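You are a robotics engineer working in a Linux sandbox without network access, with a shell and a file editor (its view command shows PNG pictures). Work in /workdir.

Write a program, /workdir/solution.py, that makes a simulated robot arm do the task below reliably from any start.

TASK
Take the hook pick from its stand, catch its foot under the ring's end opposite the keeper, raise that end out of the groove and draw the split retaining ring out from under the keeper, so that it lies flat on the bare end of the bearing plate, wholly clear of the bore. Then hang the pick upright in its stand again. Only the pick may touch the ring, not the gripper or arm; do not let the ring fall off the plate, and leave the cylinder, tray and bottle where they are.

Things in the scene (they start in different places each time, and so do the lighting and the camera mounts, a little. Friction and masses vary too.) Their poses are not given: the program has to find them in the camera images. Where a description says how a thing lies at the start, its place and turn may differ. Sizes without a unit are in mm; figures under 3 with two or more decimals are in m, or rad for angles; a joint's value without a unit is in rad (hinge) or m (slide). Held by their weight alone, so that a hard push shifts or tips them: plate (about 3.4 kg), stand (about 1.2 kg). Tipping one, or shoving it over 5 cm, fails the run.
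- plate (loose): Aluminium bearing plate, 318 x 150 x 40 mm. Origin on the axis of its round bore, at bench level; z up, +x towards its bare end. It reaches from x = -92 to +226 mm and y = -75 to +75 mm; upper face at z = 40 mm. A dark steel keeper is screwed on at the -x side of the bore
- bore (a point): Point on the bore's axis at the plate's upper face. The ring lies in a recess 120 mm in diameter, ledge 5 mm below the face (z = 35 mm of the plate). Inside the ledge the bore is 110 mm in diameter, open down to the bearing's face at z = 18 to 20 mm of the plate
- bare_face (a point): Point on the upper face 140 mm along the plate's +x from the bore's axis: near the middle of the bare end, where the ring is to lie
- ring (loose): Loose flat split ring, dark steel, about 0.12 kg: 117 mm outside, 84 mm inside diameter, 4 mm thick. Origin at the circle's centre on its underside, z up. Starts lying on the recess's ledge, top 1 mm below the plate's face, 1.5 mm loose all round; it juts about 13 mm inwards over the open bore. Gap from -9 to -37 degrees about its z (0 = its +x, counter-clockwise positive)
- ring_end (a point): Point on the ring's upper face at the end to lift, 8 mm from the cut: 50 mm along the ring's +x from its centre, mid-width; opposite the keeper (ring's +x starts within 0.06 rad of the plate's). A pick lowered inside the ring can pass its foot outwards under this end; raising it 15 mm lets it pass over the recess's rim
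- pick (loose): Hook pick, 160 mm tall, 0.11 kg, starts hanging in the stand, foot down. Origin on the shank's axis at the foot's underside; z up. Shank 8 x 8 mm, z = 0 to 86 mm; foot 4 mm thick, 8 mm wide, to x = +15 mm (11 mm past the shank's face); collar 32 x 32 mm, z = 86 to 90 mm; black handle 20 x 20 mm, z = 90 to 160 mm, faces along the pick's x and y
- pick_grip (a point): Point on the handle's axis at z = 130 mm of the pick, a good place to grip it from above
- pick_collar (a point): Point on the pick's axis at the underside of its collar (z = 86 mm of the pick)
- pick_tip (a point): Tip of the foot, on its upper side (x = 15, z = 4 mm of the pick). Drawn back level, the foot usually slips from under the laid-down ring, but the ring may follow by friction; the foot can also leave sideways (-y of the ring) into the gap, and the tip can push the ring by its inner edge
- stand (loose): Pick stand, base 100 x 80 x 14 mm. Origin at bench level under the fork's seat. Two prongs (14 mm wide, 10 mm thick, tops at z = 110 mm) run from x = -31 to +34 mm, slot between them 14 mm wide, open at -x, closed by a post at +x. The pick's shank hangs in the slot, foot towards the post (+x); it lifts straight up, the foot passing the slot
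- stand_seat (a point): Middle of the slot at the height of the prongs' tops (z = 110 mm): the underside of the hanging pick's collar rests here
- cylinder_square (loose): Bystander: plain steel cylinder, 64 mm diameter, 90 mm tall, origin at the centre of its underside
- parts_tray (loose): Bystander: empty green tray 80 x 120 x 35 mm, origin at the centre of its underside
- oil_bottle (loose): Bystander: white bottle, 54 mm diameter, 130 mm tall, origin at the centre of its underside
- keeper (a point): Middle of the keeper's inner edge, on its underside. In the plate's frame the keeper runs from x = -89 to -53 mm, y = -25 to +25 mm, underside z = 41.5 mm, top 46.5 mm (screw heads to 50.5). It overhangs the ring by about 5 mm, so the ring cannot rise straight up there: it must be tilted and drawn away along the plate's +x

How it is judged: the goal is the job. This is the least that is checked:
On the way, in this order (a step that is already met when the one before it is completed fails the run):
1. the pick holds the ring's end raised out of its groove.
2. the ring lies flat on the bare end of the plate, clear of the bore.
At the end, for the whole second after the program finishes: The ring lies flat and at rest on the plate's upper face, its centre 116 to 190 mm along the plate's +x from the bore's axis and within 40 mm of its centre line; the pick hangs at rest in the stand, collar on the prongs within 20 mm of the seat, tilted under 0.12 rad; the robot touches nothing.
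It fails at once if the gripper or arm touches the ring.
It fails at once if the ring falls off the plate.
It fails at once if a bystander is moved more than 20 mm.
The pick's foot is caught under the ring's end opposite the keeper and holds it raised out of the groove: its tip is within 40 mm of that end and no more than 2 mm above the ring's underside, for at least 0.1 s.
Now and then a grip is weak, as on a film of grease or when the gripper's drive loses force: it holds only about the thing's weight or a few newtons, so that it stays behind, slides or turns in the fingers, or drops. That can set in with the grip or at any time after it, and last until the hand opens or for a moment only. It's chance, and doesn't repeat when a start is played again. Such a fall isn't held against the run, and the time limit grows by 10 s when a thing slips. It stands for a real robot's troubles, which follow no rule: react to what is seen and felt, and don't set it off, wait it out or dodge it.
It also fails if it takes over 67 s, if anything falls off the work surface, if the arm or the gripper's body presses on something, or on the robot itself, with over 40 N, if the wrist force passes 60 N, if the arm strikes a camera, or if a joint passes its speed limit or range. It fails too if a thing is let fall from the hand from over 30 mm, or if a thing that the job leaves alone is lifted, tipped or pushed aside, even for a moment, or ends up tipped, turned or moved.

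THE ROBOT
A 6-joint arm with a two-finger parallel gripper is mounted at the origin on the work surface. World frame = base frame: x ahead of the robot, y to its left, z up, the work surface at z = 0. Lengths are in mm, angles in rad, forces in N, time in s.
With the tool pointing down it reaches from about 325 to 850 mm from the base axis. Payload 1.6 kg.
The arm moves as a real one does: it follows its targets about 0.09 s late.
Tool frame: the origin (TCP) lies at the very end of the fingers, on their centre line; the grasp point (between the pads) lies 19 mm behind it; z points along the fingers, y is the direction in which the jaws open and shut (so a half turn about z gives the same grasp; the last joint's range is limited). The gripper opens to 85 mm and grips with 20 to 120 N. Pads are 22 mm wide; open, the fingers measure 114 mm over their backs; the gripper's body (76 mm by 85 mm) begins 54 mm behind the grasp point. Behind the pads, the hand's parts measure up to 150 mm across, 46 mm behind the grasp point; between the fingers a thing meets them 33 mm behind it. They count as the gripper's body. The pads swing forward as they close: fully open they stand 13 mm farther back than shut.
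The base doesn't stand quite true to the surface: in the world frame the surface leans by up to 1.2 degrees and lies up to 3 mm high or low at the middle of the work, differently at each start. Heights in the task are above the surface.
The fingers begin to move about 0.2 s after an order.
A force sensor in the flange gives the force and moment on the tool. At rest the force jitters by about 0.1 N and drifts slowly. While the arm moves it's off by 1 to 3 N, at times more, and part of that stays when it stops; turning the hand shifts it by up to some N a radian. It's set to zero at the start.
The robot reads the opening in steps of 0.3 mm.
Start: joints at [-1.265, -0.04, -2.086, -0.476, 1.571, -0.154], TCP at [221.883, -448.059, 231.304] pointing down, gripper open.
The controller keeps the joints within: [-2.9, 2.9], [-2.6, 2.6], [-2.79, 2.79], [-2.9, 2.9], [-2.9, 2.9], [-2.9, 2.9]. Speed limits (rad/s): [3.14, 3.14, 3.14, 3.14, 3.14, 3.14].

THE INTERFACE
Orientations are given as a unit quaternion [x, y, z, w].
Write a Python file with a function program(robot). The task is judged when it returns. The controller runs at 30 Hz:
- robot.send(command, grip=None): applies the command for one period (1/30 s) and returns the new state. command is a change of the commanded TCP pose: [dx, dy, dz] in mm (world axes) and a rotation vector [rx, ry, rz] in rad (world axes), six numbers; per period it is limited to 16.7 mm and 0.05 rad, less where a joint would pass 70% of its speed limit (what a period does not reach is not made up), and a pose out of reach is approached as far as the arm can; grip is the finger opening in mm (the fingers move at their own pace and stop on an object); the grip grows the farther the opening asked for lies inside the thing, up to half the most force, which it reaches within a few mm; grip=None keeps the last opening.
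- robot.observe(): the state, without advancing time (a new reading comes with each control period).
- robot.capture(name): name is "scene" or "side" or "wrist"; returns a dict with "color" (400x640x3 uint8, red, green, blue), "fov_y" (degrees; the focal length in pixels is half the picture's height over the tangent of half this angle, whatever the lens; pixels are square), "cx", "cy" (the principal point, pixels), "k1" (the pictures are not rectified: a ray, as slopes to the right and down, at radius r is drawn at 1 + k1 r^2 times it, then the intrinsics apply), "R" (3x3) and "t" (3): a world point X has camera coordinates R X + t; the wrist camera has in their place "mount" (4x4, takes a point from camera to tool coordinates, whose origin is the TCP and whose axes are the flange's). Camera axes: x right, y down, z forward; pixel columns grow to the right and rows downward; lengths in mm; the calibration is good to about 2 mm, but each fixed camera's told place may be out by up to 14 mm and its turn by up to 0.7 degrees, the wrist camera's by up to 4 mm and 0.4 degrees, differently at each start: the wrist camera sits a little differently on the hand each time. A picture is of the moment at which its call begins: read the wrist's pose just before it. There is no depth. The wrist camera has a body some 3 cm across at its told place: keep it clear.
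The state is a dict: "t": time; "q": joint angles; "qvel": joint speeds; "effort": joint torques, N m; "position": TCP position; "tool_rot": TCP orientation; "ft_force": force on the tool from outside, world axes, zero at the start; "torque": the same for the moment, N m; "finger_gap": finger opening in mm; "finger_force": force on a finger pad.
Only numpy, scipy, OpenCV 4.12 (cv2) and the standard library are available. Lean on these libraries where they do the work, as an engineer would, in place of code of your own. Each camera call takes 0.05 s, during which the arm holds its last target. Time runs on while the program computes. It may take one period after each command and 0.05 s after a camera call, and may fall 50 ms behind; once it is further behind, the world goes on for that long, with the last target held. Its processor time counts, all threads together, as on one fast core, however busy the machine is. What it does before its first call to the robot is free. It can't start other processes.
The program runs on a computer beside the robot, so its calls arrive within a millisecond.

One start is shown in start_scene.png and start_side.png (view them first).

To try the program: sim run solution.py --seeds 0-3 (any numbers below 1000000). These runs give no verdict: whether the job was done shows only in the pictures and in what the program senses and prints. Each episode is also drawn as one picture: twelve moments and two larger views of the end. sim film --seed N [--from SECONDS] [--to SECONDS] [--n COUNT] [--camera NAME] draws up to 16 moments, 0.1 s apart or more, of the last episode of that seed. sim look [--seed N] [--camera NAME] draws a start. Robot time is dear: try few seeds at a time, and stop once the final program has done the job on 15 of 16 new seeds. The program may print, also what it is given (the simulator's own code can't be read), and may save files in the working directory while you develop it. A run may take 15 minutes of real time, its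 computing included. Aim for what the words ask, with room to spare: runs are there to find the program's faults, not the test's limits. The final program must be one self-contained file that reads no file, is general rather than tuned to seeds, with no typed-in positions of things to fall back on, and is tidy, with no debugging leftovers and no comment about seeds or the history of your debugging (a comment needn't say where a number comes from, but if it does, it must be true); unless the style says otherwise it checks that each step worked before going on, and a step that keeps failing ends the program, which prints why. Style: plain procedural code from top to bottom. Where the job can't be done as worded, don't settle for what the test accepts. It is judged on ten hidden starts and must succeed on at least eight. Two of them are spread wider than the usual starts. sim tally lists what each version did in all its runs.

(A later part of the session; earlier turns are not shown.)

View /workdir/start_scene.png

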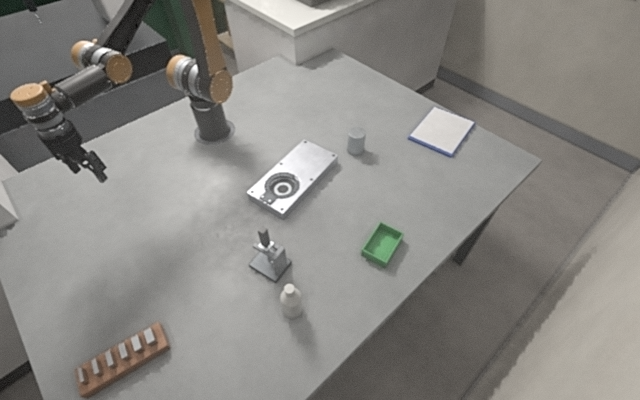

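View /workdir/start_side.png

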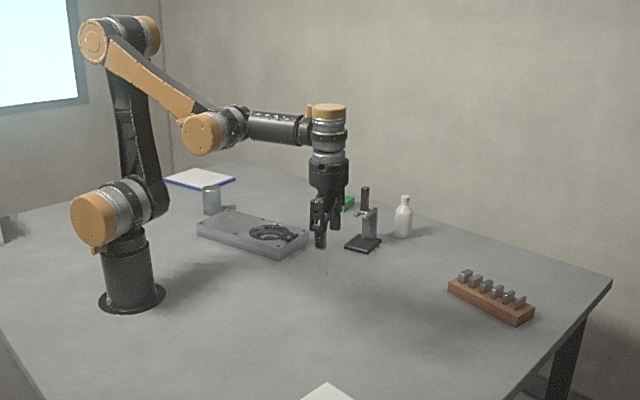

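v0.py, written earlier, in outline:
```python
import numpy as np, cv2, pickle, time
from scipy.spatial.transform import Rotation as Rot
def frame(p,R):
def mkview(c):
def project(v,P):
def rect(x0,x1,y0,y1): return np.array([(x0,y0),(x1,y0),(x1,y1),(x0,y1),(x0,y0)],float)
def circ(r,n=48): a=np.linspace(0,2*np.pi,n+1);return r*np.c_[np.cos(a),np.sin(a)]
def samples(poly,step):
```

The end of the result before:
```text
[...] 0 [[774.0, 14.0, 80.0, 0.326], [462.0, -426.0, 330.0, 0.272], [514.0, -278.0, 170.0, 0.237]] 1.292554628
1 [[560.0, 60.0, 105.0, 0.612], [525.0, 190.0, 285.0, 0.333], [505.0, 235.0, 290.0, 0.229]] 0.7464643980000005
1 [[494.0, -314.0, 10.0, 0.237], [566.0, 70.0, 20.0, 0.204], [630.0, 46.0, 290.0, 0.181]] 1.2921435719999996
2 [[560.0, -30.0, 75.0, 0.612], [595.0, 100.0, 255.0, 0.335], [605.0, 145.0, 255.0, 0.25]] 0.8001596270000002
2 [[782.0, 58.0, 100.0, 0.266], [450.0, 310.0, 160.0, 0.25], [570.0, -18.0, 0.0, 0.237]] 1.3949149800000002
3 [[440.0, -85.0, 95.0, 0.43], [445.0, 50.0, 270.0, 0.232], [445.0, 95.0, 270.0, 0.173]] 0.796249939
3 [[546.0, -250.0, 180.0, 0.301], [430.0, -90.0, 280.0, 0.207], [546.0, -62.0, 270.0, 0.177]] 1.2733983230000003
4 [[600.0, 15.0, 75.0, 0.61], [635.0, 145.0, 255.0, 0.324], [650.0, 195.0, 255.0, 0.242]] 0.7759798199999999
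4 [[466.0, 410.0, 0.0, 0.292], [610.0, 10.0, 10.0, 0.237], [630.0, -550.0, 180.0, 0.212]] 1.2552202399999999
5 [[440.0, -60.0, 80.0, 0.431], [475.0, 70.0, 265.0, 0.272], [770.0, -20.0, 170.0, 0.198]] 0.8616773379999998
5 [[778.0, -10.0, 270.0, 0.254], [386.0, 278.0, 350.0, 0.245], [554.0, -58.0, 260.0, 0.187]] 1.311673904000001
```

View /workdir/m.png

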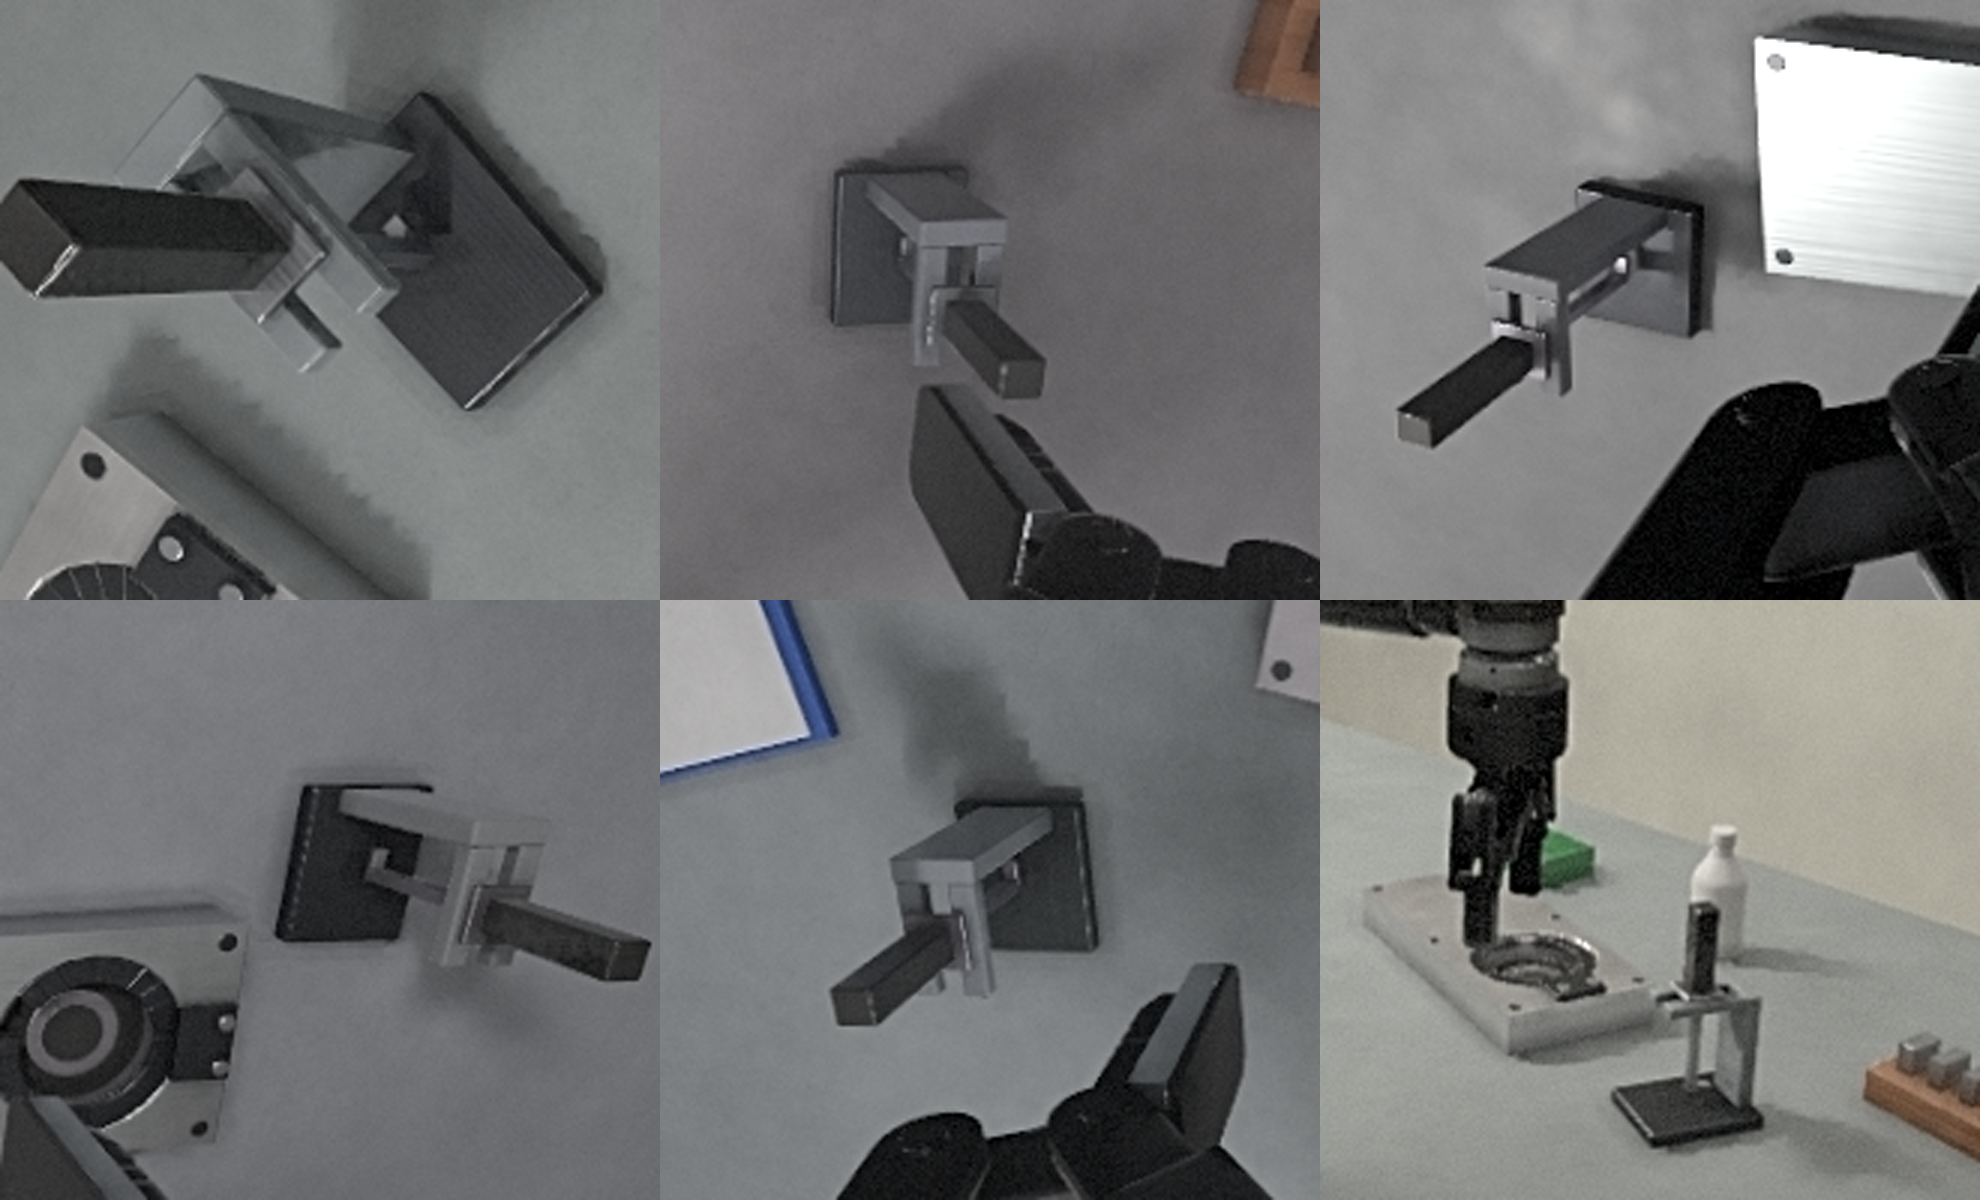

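```bash
cd /workdir; cat > r0.py <<'E'
from v0 import *
def ortho(v,x,y,yaw,z,half=80,sc=3):
    a=np.arange(-half,half,1/sc);gx,gy=np.meshgrid(a,-a)
    P=np.dstack([gx,gy,gx*0+z])@Rot.from_euler('z',yaw,degrees=True).as_matrix().T+[x,y,0]
    im=cv2.remap(v['color'][:,:,::-1].copy(),project(v,P).astype(np.float32),None,cv2.INTER_CUBIC)
    im=np.clip(im*1.4,0,255).astype(np.uint8)
    for k in range(-half,half,10):
        for l in range(-half,half,10): cv2.circle(im,((k+half)*sc,(l+half)*sc),1 if k or l else 3,(0,0,255),-1)
    return im
rows=[]
for i,k,p in((0,2,(462,-426,330)),(1,3,(494,-314,10)),(4,4,(466,410,0))):
    v=mkview(pickle.load(open(f'd/o{i}.pkl','rb'))[k])
    rows.append(np.hstack([ortho(v,*p,z) for z in(14,110,184)]))
cv2.imwrite('m.png',np.vstack(rows))
E
python3 r0.py
```

View /workdir/m.png

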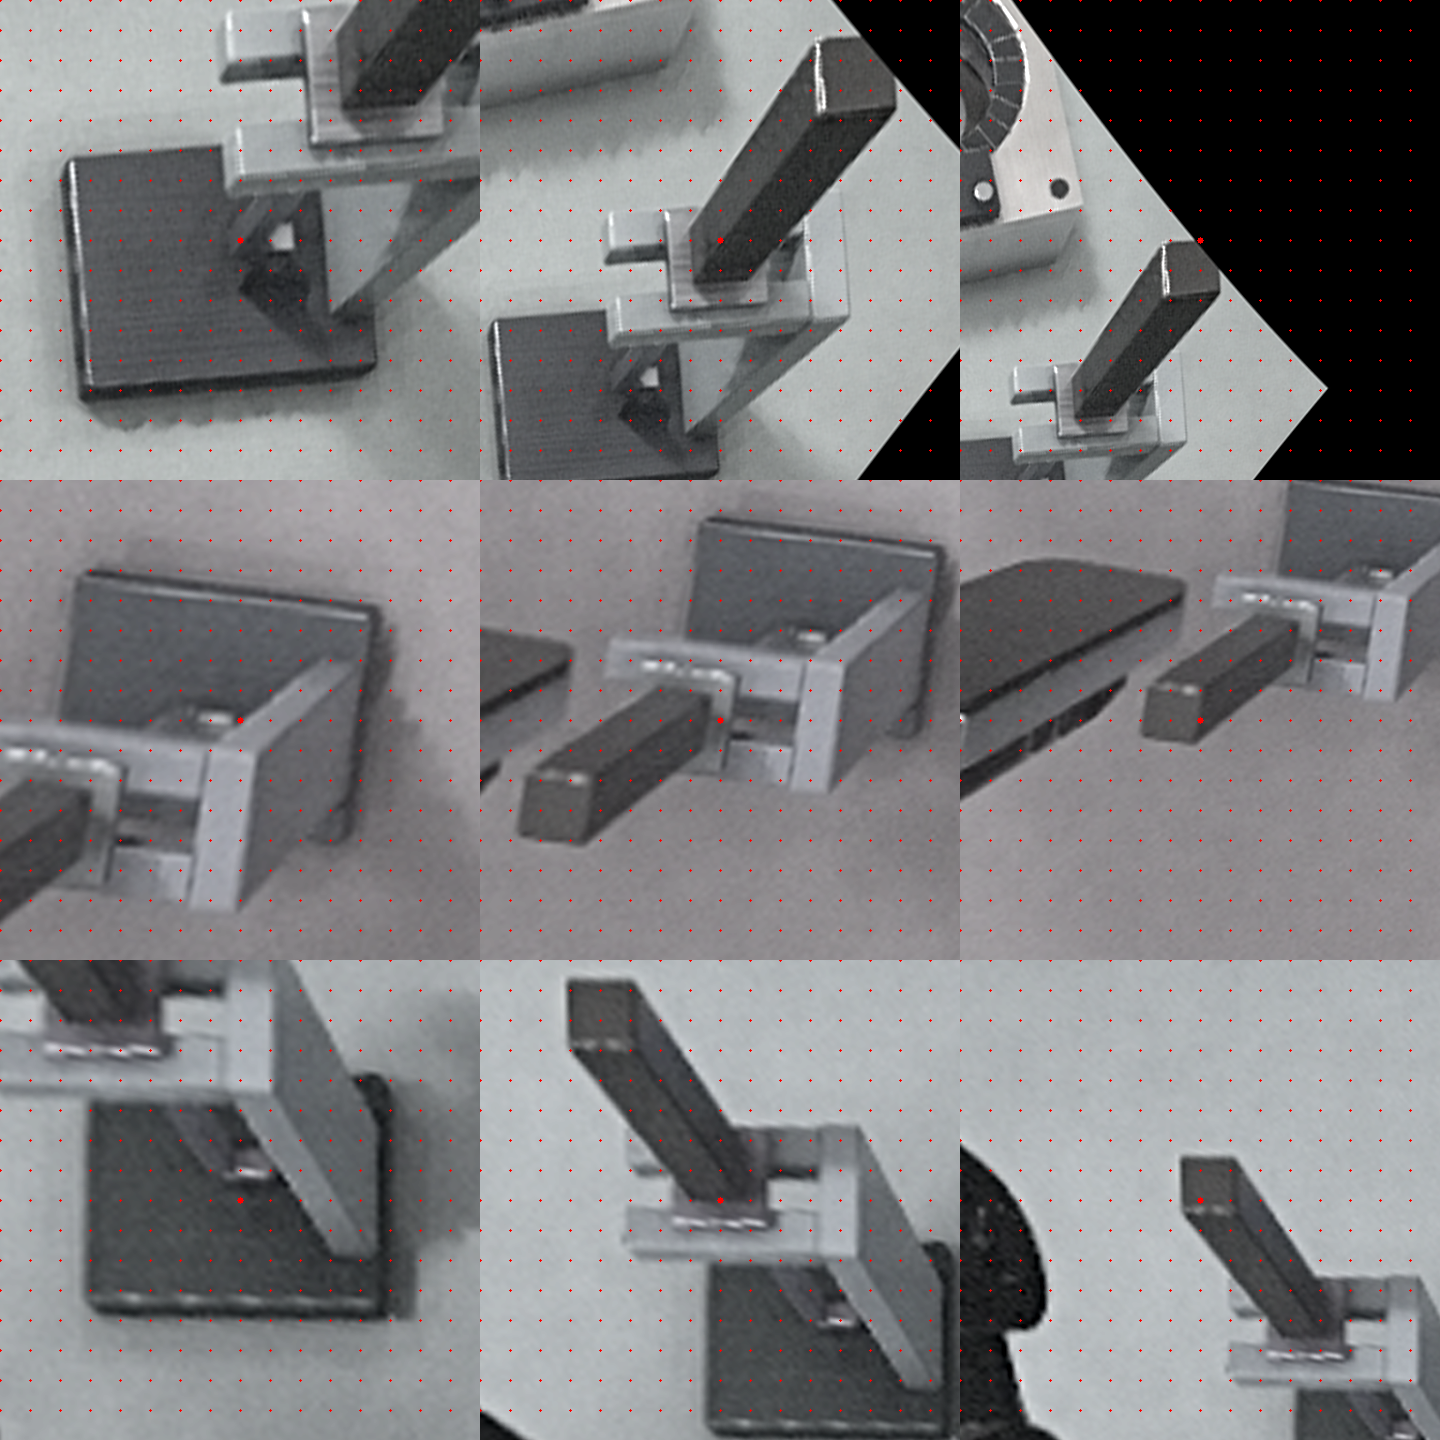

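```bash
cd /workdir; cat > vis.py <<'E'
import itertools

import cv2
import numpy as np
from scipy.optimize import least_squares
from scipy.spatial.transform import Rotation as Rot

# Shapes in mm, as boxes (x0, x1, y0, y1, z0, z1) in each thing's own frame.
PICK_BOXES = [(-4, 4, -4, 4, 0, 86), (4, 15, -4, 4, 0, 4),
              (-16, 16, -16, 16, 86, 90), (-10, 10, -10, 10, 90, 160)]
STAND_BOXES = [(-50, 50, -40, 40, 0, 14), (34, 46, -21, 21, 14, 110),
               (-31, 34, 7, 21, 100, 110), (-31, 34, -21, -7, 100, 110)]
HANG_Z = 24.0  # the hanging pick's origin, above the stand's
FACE_Z = 40.0  # the plate's upper face

# What the hand hides in the wrist picture, as an outline in pixels.
OPEN_HAND = [(50, 400), (115, 300), (180, 280), (218, 238), (270, 238), (270, 322), (405, 322),
             (405, 238), (452, 238), (505, 280), (570, 298), (640, 360), (640, 400)]
SHUT_HAND = [(100, 400), (180, 300), (270, 262), (400, 262), (490, 300), (570, 400)]


# ---------------------------------------------------------------- poses

def pose(position=(0, 0, 0), rotvec=(0, 0, 0)):
    """4x4 transform from a position and a rotation vector."""
    T = np.eye(4)
    T[:3, :3] = cv2.Rodrigues(np.array(rotvec, float))[0]
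    T[:3, 3] = position
    return T


def inv(T):
    return np.linalg.inv(T)


def apply(T, points):
    return np.asarray(points, float) @ T[:3, :3].T + T[:3, 3]


def rotvec_of(T):
    return Rot.from_matrix(T[:3, :3]).as_rotvec()


def yaw_of(T):
    return np.arctan2(T[1, 0], T[0, 0])


def hand_pose(state):
    return pose(state["position"], Rot.from_quat(state["tool_rot"]).as_rotvec())


# ---------------------------------------------------------------- edge models

def line(a, b, step):
    """Rows of (point, tangent) along a straight edge."""
    a, b = np.array(a, float), np.array(b, float)
    length = np.linalg.norm(b - a)
    n = max(1, round(length / step))
    along = (np.arange(n)[:, None] + 0.5) / n
    return np.hstack([a + (b - a) * along, np.tile((b - a) / length, (n, 1))])


def arc(radius, z, n, start=0.0, stop=360.0, centre=(0, 0)):
    """Rows of (point, tangent) along a level arc; angles in degrees."""
    a = np.radians(start + (stop - start) * (np.arange(n) + 0.5) / n)
    c, s = np.cos(a), np.sin(a)
    return np.c_[centre[0] + radius * c, centre[1] + radius * s, 0 * a + z, -s, c, 0 * a]


def rectangle(x0, x1, y0, y1, z, step):
    corners = [(x0, y0, z), (x1, y0, z), (x1, y1, z), (x0, y1, z)]
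    return np.vstack([line(corners[i - 1], corners[i], step) for i in range(4)])


def box_edges(boxes, step):
    rows = []
    for x0, x1, y0, y1, z0, z1 in boxes:
        rows += [rectangle(x0, x1, y0, y1, z, step) for z in (z0, z1)]
        rows += [line((x, y, z0), (x, y, z1), step) for x in (x0, x1) for y in (y0, y1)]
    return np.vstack(rows)


def raised(boxes, dz):
    return [(*box[:4], box[4] + dz, box[5] + dz) for box in boxes]


# A model is (edge samples, boxes that may hide them).
LOADED_BOXES = STAND_BOXES + raised(PICK_BOXES, HANG_Z)
LOADED_STAND = (box_edges(LOADED_BOXES, 6), LOADED_BOXES)
STAND = (box_edges(STAND_BOXES, 6), LOADED_BOXES)
HUNG_PICK = (box_edges(PICK_BOXES, 3), raised(LOADED_BOXES, -HANG_Z))
PICK = (box_edges(PICK_BOXES, 3), PICK_BOXES)
PLATE = (np.vstack([rectangle(-92, 226, -75, 75, FACE_Z, 10), arc(60, FACE_Z, 50, -150, 150),
                    rectangle(-89, -53, -25, 25, 46.5, 10)]), [(-89, -53, -25, 25, 40, 46.5)])
RING = (np.vstack([arc(58.5, 4, 60, -9, 323), arc(42, 4, 45, -9, 323)]), [])


def unhidden(model, thing, camera):
    """The model's edge samples that none of its boxes hides from the camera."""
    edges, boxes = model
    if not boxes:
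        return edges
    boxes = np.array(boxes, float)
    points = edges[:, None, :3]
    rays = apply(inv(thing), camera[:3, 3]) - points + 1e-9
    a, b = (boxes[:, 0::2] + 0.2 - points) / rays, (boxes[:, 1::2] - 0.2 - points) / rays
    enter, leave = np.minimum(a, b).max(axis=2), np.maximum(a, b).min(axis=2)
    return edges[~((enter < leave) & (leave > 0)).any(axis=1)]


# ---------------------------------------------------------------- vision

def take_view(robot):
    """An undistorted wrist picture with the hand's pose at that moment."""
    state = robot.observe()
    shot = robot.capture("wrist")
    height, width = shot["color"].shape[:2]
    f = height / 2 / np.tan(np.radians(shot["fov_y"]) / 2)
    K = np.array([[f, 0, shot["cx"]], [0, f, shot["cy"]], [0, 0, 1]])
    color = cv2.undistort(shot["color"], K, np.array([shot["k1"], 0, 0, 0]))
    image = np.log(cv2.cvtColor(color, cv2.COLOR_RGB2GRAY).astype(np.float32) + 20)
    free = np.zeros((height, width), np.float32)
    free[4:-4, 4:-4] = 1
    cv2.fillPoly(free, [np.array(OPEN_HAND if state["finger_gap"] > 50 else SHUT_HAND)], 0)
    return {"color": color, "image": cv2.GaussianBlur(image, (0, 0), 0.7), "free": free, "K": K,
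            "hand": hand_pose(state), "mount": np.array(shot["mount"], float)}


def project(view, camera, points):
    """Pixels of points given in the frame in which the camera's pose is given."""
    X = (points - camera[:3, 3]) @ camera[:3, :3]
    return X[..., :2] / np.maximum(X[..., 2:], 1) * view["K"][0, 0] + view["K"][:2, 2]


def sample(image, pixels):
    """Interpolated image values at an array of pixels; zero outside the picture."""
    grid = pixels.reshape(len(pixels), -1, 2).astype(np.float32)
    values = cv2.remap(image, grid, None, cv2.INTER_LINEAR)
    return values.reshape(pixels.shape[:-1] + image.shape[2:])


def edges_in_view(view, camera, model, thing):
    """The model's visible samples: their points, pixels and unit normals in the picture."""
    edges = unhidden(model, thing, camera)
    pixels = project(view, camera, apply(thing, edges[:, :3]))
    along = project(view, camera, apply(thing, edges[:, :3] + edges[:, 3:])) - pixels
    normals = along[:, ::-1] * (1, -1) / (np.linalg.norm(along, axis=1, keepdims=True) + 1e-9)
    return edges[:, :3], pixels, normals


def match_edges(view, camera, model, thing, reach):
    """Pair model samples with the best picture edge within `reach` pixels across them.

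    Returns the paired points, the pixels found, the normals, and how many samples were in view.
    """
    points, pixels, normals = edges_in_view(view, camera, model, thing)
    seen = sample(view["free"], pixels) > 0.99
    points, pixels, normals = points[seen], pixels[seen], normals[seen]
    if not seen.any():
        return points, pixels, normals, 0
    steps = np.arange(-reach - 1, reach + 1.01, 0.25)
    probes = pixels[:, None] + normals[:, None] * steps[:, None]
    tangents = (normals[:, ::-1] * (1, -1))[:, None]
    profile = sum(sample(view["image"], probes + k * tangents) for k in (-1.5, 0, 1.5)) / 3
    slope = np.abs(profile[:, 4:] - profile[:, :-4])
    steps = steps[3:-3]
    peaks = (slope[:, 1:-1] >= slope[:, :-2]) & (slope[:, 1:-1] >= slope[:, 2:]) & (slope[:, 1:-1] > 0.03)
    merit = peaks * np.sqrt(slope[:, 1:-1]) * np.exp(-(steps / reach) ** 2)
    found = merit.max(axis=1) > 0
    pixels = pixels + normals * steps[merit.argmax(axis=1), None]
    return points[found], pixels[found], normals[found], len(points)


def fit(things, mount, reaches, calibrate=False):
    """Fit poses to picture edges, and with `calibrate` the camera's mount too.

    Each thing is (model, first guess, spread of the guess in its six own axes, views).
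    Returns the poses, the mount, and per thing the share of its edges that lie on picture edges.
    """
    spreads = [np.array(thing[2], float) for thing in things]
    if calibrate:
        spreads.append(np.array([2, 2, 2, 0.004, 0.004, 0.004]))

    def unpack(x):
        moves = [pose(d[:3], d[3:]) for d in x.reshape(-1, 6) * spreads]
        return [thing[1] @ m for thing, m in zip(things, moves)], mount @ moves[-1] if calibrate else mount

    def pair_up(x, reach):
        poses, camera = unpack(x)
        return [(i, view, *match_edges(view, view["hand"] @ camera, thing[0], poses[i], reach))
                for i, thing in enumerate(things) for view in thing[3]]

    def errors(x, pairs):
        poses, camera = unpack(x)
        return [((project(view, view["hand"] @ camera, apply(poses[i], points)) - pixels) * normals).sum(axis=1)
                for i, view, points, pixels, normals, _ in pairs]

    def residuals(x, pairs, scale):
        e = np.concatenate(errors(x, pairs)) / scale
        return np.r_[0.6 * np.sign(e) * np.sqrt(np.log1p(e * e)), x]

    x = np.zeros(6 * len(spreads))
    for reach in reaches:
        x = least_squares(residuals, x, args=(pair_up(x, reach), reach / 4), max_nfev=5, ftol=1e-3).x
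    pairs = pair_up(x, 1.5)
    shares = [sum(len(p[2]) for p in pairs if p[0] == i) / max(sum(p[5] for p in pairs if p[0] == i), 20)
              for i in range(len(things))]
    return *unpack(x), shares


def edge_field(view):
    """Edge direction (as a doubled angle) and saturated strength at each pixel."""
    if "field" not in view:
        a, b = cv2.Sobel(view["image"], -1, 1, 0) / 8, cv2.Sobel(view["image"], -1, 0, 1) / 8
        field = np.dstack([a * a - b * b, 2 * a * b]) * (view["free"] / (a * a + b * b + 0.03 ** 2))[..., None]
        view["field"] = cv2.GaussianBlur(field, (0, 0), 1.2)
    return view["field"]


def search(views, mount, model, guesses, span, step):
    """Shift each guess over a level grid; return (score, pose) of the best agreement with the edges."""
    ticks = np.arange(-span, span + 0.1, step)
    shifts = np.array([(x, y, 0) for x in ticks for y in ticks])
    best = (-np.inf, None)
    for guess in guesses:
        total, count = np.zeros(len(shifts)), 0
        for view in views:
            camera = view["hand"] @ mount
            points, pixels, normals = edges_in_view(view, camera, model, guess)
            seen = sample(view["free"], pixels) > 0.99
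            if seen.any():
                nx, ny = normals[seen].T
                field = sample(edge_field(view), project(view, camera, apply(guess, points[seen]) + shifts[:, None]))
                total += field[..., 0] @ (nx * nx - ny * ny) + field[..., 1] @ (2 * nx * ny)
                count += seen.sum()
        score = total.max() / max(count, 0.6 * len(model[0]))
        if score > best[0]:
            best = (score, pose(shifts[total.argmax()]) @ guess)
    return best


def darkness_map(views, mount, grid, z):
    """Per cell of a level grid at height z: how dark and colourless it is in the views that see it."""
    total, count = 0, 0
    for view in views:
        if "dark" not in view:
            usual = np.median(view["image"][view["free"] > 0])
            grey = np.ptp(view["color"], axis=2) < 25
            view["dark"] = (np.clip((usual - view["image"]) / 0.45, 0, 1) * grey * view["free"]).astype(np.float32)
        pixels = project(view, view["hand"] @ mount, np.dstack([*grid, np.full_like(grid[0], z)]))
        total, count = total + sample(view["dark"], pixels), count + sample(view["free"], pixels)
    return total / np.maximum(count, 1.2)


def peaks_of(score, grid, n, apart):
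    """The (x, y) of the n highest peaks of a map, at least `apart` from each other."""
    score, found = score.copy(), []
    for _ in range(n):
        x, y = grid[0].flat[score.argmax()], grid[1].flat[score.argmax()]
        found.append((x, y))
        score[np.hypot(grid[0] - x, grid[1] - y) < apart] = -np.inf
    return found


def turns(x, y, z, n):
    return [pose((x, y, z), (0, 0, a)) for a in np.arange(n) * 2 * np.pi / n]


def near_turns(guess, step):
    return [guess @ pose(rotvec=(0, 0, k * step)) for k in range(-2, 3)]


def find_plate_and_stand(views, mount):
    """Rough poses from the overview: dark places are tried against the edge models."""
    cell = 5.0
    grid = np.meshgrid(np.arange(150, 900, cell), np.arange(-700, 700, cell))
    radius = np.hypot(*np.mgrid[-15:16, -15:16]) * cell
    dark_band, bright_band = (radius > 35) & (radius < 58), (radius > 63) & (radius < 75)
    kernel = dark_band / dark_band.sum() - bright_band / bright_band.sum()
    score = 0
    for view in views:
        pixels = project(view, view["hand"] @ mount, np.dstack([*grid, np.full_like(grid[0], FACE_Z)]))
        free = sample(view["free"], pixels)
        usual = np.median(view["image"][view["free"] > 0])
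        score = score - cv2.filter2D((sample(view["image"], pixels) - usual) * free, -1, kernel)
    guesses = [T for x, y in peaks_of(score, grid, 2, 100) for T in turns(x, y, 0, 60)]
    plate = search(views, mount, PLATE, guesses, 4, 4)[1]
    s1, plate = search(views, mount, PLATE, near_turns(plate, 0.025), 6, 2)

    handle = np.mean([darkness_map(views, mount, grid, z) for z in (135, 155, 175)], axis=0)
    base = cv2.blur(darkness_map(views, mount, grid, 14), (15, 15))
    score = cv2.blur(handle, (3, 3)) * base
    guesses = [T for x, y in peaks_of(score, grid, 3, 40) for T in turns(x, y, 0, 24)]
    stand = search(views, mount, LOADED_STAND, guesses, 12, 4)[1]
    s2, stand = search(views, mount, LOADED_STAND, near_turns(stand, 0.06), 6, 2)
    print(s1,s2,peaks_of(score, grid, 3, 40),[round(float(score[(grid[0]==x)&(grid[1]==y)][0]),2) for x,y in peaks_of(score, grid, 3, 40)])
    return plate, stand
E
cat > dbg.py <<'E'
import pickle,cv2,numpy as np
class Fake:
    def __init__(s,c): s.c=c
    def observe(s): return s.c['s']
    def capture(s,n): return s.c
def draw(S,view,mount,things,sc=2,crop=None):
    im=cv2.resize(view['color'][:,:,::-1],None,fx=sc,fy=sc,interpolation=cv2.INTER_CUBIC)
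    for m,T in things:
        _,px,_=S.edges_in_view(view,view['hand']@mount,m,T)
        for p in px:
            u,v=np.round((p+.5)*sc-.5).astype(int)
            if abs(u)<5000 and abs(v)<5000: cv2.rectangle(im,(u,v),(u+1,v+1),(0,0,255),-1)
    if crop: im=im[crop[2]*sc:crop[3]*sc,crop[0]*sc:crop[1]*sc]
    return im
def show(S,T): return np.r_[T[:3,3],np.degrees(S.rotvec_of(S.pose(rotvec=(0,0,-S.yaw_of(T)))@T))[:2],np.degrees(S.yaw_of(T))].round(2)
E
cat > t1.py <<'E'
import vis as S,time
from dbg import *
np.set_printoptions(suppress=True,precision=2)
ims=[]
for i in range(6):
    D=pickle.load(open(f'd/o{i}.pkl','rb'));V=[S.take_view(Fake(c)) for c in D[3:]]
    t=time.process_time();M=V[0]['mount']
    p,s=S.find_plate_and_stand(V,M);t1=time.process_time()
    sp=(8,8,4,.02,.02,.1)
    (p2,s2),M2,sh=S.fit([(S.PLATE,p,sp,V),(S.LOADED_STAND,s,sp,V)],M,(5,3,2,2),True)
    print(i,show(S,p),show(S,s),'\n ',show(S,p2),show(S,s2),show(S,S.inv(M)@M2),np.array(sh),round(t1-t,2),round(time.process_time()-t1,2))
    ims.append(draw(S,V[int(s[1,3]>0)],M2,[(S.PLATE,p2),(S.LOADED_STAND,s2)],crop=(0,640,50,300))[:,:])
cv2.imwrite('m.png',np.vstack(ims[:3]))
E
OMP_NUM_THREADS=1 python3 t1.py
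```

View /workdir/m.png

```text
0.6699833487581285 0.47416610073869875 [(np.float64(465.0), np.float64(-420.0)), (np.float64(530.0), np.float64(-230.0)), (np.float64(520.0), np.float64(-190.0))] [0.75, 0.67, 0.52]
0 [ 518. -200.    0.    0.    0.   72.] [ 457.   -432.      0.      0.      0.    -23.12] 
  [ 517.6  -198.6     0.29    0.95   -1.7    72.13] [ 453.88 -432.1    -2.26   -0.33    0.94  -25.69] [ 0.08 -0.07 -0.54  0.06 -0.12  0.34] [0.99 0.91] 0.85 0.27
0.6801573761192061 0.19922565185282348 [(np.float64(515.0), np.float64(-300.0)), (np.float64(515.0), np.float64(-260.0)), (np.float64(555.0), np.float64(-295.0))] [0.63, 0.41, 0.33]
1 [563.    58.     0.     0.     0.   106.57] [ 501.   -314.      0.      0.      0.      8.12] 
  [563.78  58.83   0.22   1.15  -0.4  106.45] [ 497.47 -310.51    3.11    0.43    1.37    3.46] [ 0.26 -0.41  0.74  0.15 -0.08  0.36] [0.98 0.56] 0.92 0.31
0.7282518928913938 0.16015800230743246 [(np.float64(580.0), np.float64(-25.0)), (np.float64(555.0), np.float64(-60.0)), (np.float64(465.0), np.float64(265.0))] [0.68, 0.56, 0.47]
2 [560.   -28.     0.     0.     0.    75.14] [588.   -43.     0.     0.     0.    -3.44] 
  [560.77 -26.99  -1.51   0.38  -0.91  75.09] [585.57 -40.58   0.15   0.65   1.23  -6.23] [ 0.21 -0.   -0.35  0.06 -0.1  -0.01] [1.   0.49] 0.89 0.3
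0.5687180636765418 0.4154472107704337 [(np.float64(540.0), np.float64(-250.0)), (np.float64(560.0), np.float64(-215.0)), (np.float64(470.0), np.float64(-85.0))] [0.82, 0.55, 0.5]
3 [438.   -85.     0.     0.     0.    92.86] [ 544. -254.    0.    0.    0.    0.] 
  [435.72 -84.45  -3.33  -0.59  -0.62  92.89] [ 543.67 -255.94   -3.18    0.23   -1.53    1.1 ] [-0.08  0.34 -1.6  -0.13  0.02  0.27] [0.95 0.87] 0.92 0.26
0.6863542878185034 0.45344614886181117 [(np.float64(475.0), np.float64(405.0)), (np.float64(605.0), np.float64(5.0)), (np.float64(495.0), np.float64(370.0))] [0.8, 0.66, 0.45]
4 [602.    17.     0.     0.     0.    74.86] [465.   415.     0.     0.     0.    -3.44] 
  [601.68  16.9   -0.82   0.93   0.18  74.63] [467.67 415.29   1.19   0.29   0.78  -3.07] [-0.    0.11  0.13  0.06 -0.02  0.46] [0.99 0.92] 0.79 0.25
0.7053803025633678 0.48737781460949353 [(np.float64(400.0), np.float64(265.0)), (np.float64(500.0), np.float64(-50.0)), (np.float64(420.0), np.float64(230.0))] [0.61, 0.51, 0.48]
5 [443.   -60.     0.     0.     0.    82.57] [386.   281.     0.     0.     0.   -11.56] 
  [441.96 -60.19  -3.14   0.23  -0.8   82.17] [386.08 282.04   2.17   1.19   0.95 -13.8 ] [ 0.05  0.02 -0.25  0.03  0.09  0.04] [1.   0.88] 0.86 0.28
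```

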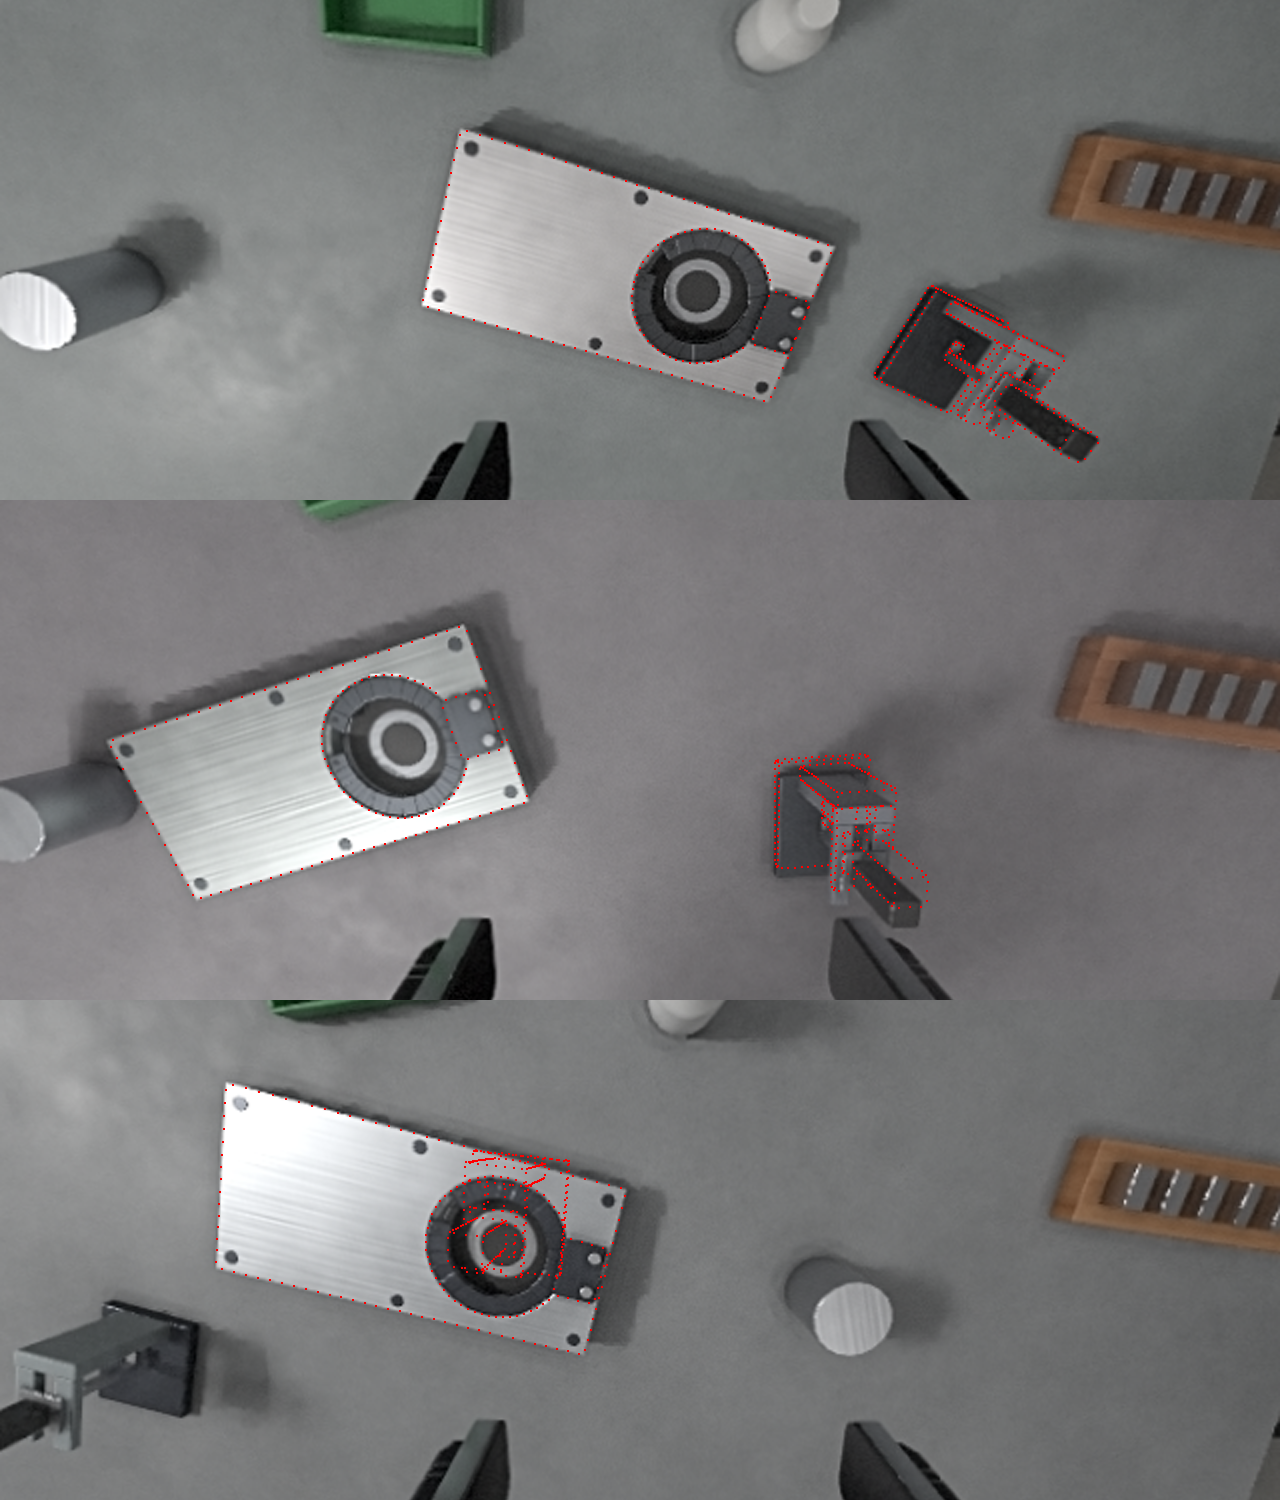

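```bash
cd /workdir; python3 - <<'E'
s=open('vis.py').read()
a=s.index('def darkness_map');b=s.index('def peaks_of')
s=s[:a]+'''def darkness_map(views, mount, grid, z):
    """Per cell of a level grid at height z: how dark and colourless it is in all views that see it."""
    least, seen = 1, 0
    for view in views:
        pixels = project(view, view["hand"] @ mount, np.dstack([*grid, np.full_like(grid[0], z)]))
        free = sample(view["free"], pixels)
        usual = np.median(view["image"][::4, ::4][view["free"][::4, ::4] > 0])
        grey = np.ptp(sample(view["color"], pixels), axis=2) < 25
        dark = np.clip((usual - sample(view["image"], pixels)) / 0.45, 0, 1) * grey
        least, seen = np.minimum(least, np.maximum(dark, 1 - free)), seen + free
    return least * np.minimum(seen / 1.5, 1)


'''+s[b:]
s=s.replace('''    guesses = [T for x, y in peaks_of(score, grid, 3, 40) for T in turns(x, y, 0, 24)]
    stand = search(views, mount, LOADED_STAND, guesses, 12, 4)[1]
''','''    on_plate = apply(inv(plate), np.dstack([*grid, 0 * score]))
    score[(np.abs(on_plate[..., 0] - 67) < 185) & (np.abs(on_plate[..., 1]) < 100)] = 0
    guesses = [T for x, y in peaks_of(score, grid, 2, 45) for T in turns(x, y, 0, 24)]
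    sparse = (LOADED_STAND[0][::2], LOADED_BOXES)
    stand = search(views, mount, sparse, guesses, 32, 4)[1]
''').replace("print(s1,s2,peaks_of(score, grid, 3, 40),","print(s1,s2,np.array(peaks_of(score, grid, 3, 40)).tolist(),")
open('vis.py','w').write(s)
E
OMP_NUM_THREADS=1 python3 t1.py
```

```text
0.6699833487581285 0.4762685954700168 [[460.0, -425.0], [440.0, -460.0], [485.0, -390.0]] [0.56, 0.3, 0.26]
0 [ 518. -200.    0.    0.    0.   72.] [ 458.   -431.      0.      0.      0.    -23.12] 
  [ 517.71 -198.61    0.21    0.95   -1.69   72.13] [ 454.17 -431.69   -1.91   -0.3     0.94  -25.58] [ 0.05 -0.12 -0.48  0.06 -0.11  0.34] [0.99 0.91] 0.73 0.25
0.6801573761192061 0.40666782691639736 [[515.0, -300.0], [510.0, -260.0], [555.0, -295.0]] [0.45, 0.28, 0.21]
1 [563.    58.     0.     0.     0.   106.57] [ 485.   -314.      0.      0.      0.      3.44] 
  [563.01  58.13   0.76   1.25  -0.3  106.43] [ 484.66 -312.73    0.5     0.16    0.68    3.22] [ 0.08 -0.1   0.3   0.09  0.01  0.39] [0.98 0.87] 0.9 0.2
0.7282518928913938 0.44808394172556093 [[465.0, 265.0], [445.0, 300.0], [545.0, -320.0]] [0.36, 0.19, 0.12]
2 [560.   -28.     0.     0.     0.    75.14] [448.   316.     0.     0.     0.   -18.44] 
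  [560.02 -26.71  -1.94   0.46  -0.92  75.05] [449.94 316.96   2.63   0.59  -0.1  -19.42] [ 0.14  0.06  0.2   0.   -0.12  0.01] [1.   0.85] 0.82 0.23
0.5687180636765418 0.4154472107704337 [[540.0, -250.0], [555.0, -210.0], [530.0, -290.0]] [0.68, 0.42, 0.22]
3 [438.   -85.     0.     0.     0.    92.86] [ 544. -254.    0.    0.    0.    0.] 
  [435.72 -84.45  -3.33  -0.59  -0.62  92.89] [ 543.67 -255.94   -3.18    0.23   -1.53    1.1 ] [-0.08  0.34 -1.6  -0.13  0.02  0.27] [0.95 0.87] 0.9 0.28
0.6863542878185034 0.45727439700308037 [[470.0, 405.0], [495.0, 370.0], [450.0, 440.0]] [0.62, 0.33, 0.3]
4 [602.    17.     0.     0.     0.    74.86] [466.   415.     0.     0.     0.    -3.44] 
  [601.77  16.74  -0.8    0.95   0.15  74.63] [467.66 415.35   0.89   0.3    0.78  -3.07] [-0.01  0.08  0.05  0.07 -0.01  0.47] [0.99 0.93] 0.69 0.22
0.7053803025633678 0.49274581079083574 [[410.0, 235.0], [390.0, 270.0], [370.0, 305.0]] [0.44, 0.38, 0.19]
5 [443.   -60.     0.     0.     0.    82.57] [386.   280.     0.     0.     0.   -11.56] 
  [441.9  -60.24  -3.04   0.23  -0.81  82.16] [385.93 282.14   1.85   1.11   0.86 -13.82] [ 0.12  0.02 -0.31  0.03  0.09  0.04] [1.   0.88] 0.74 0.27
```

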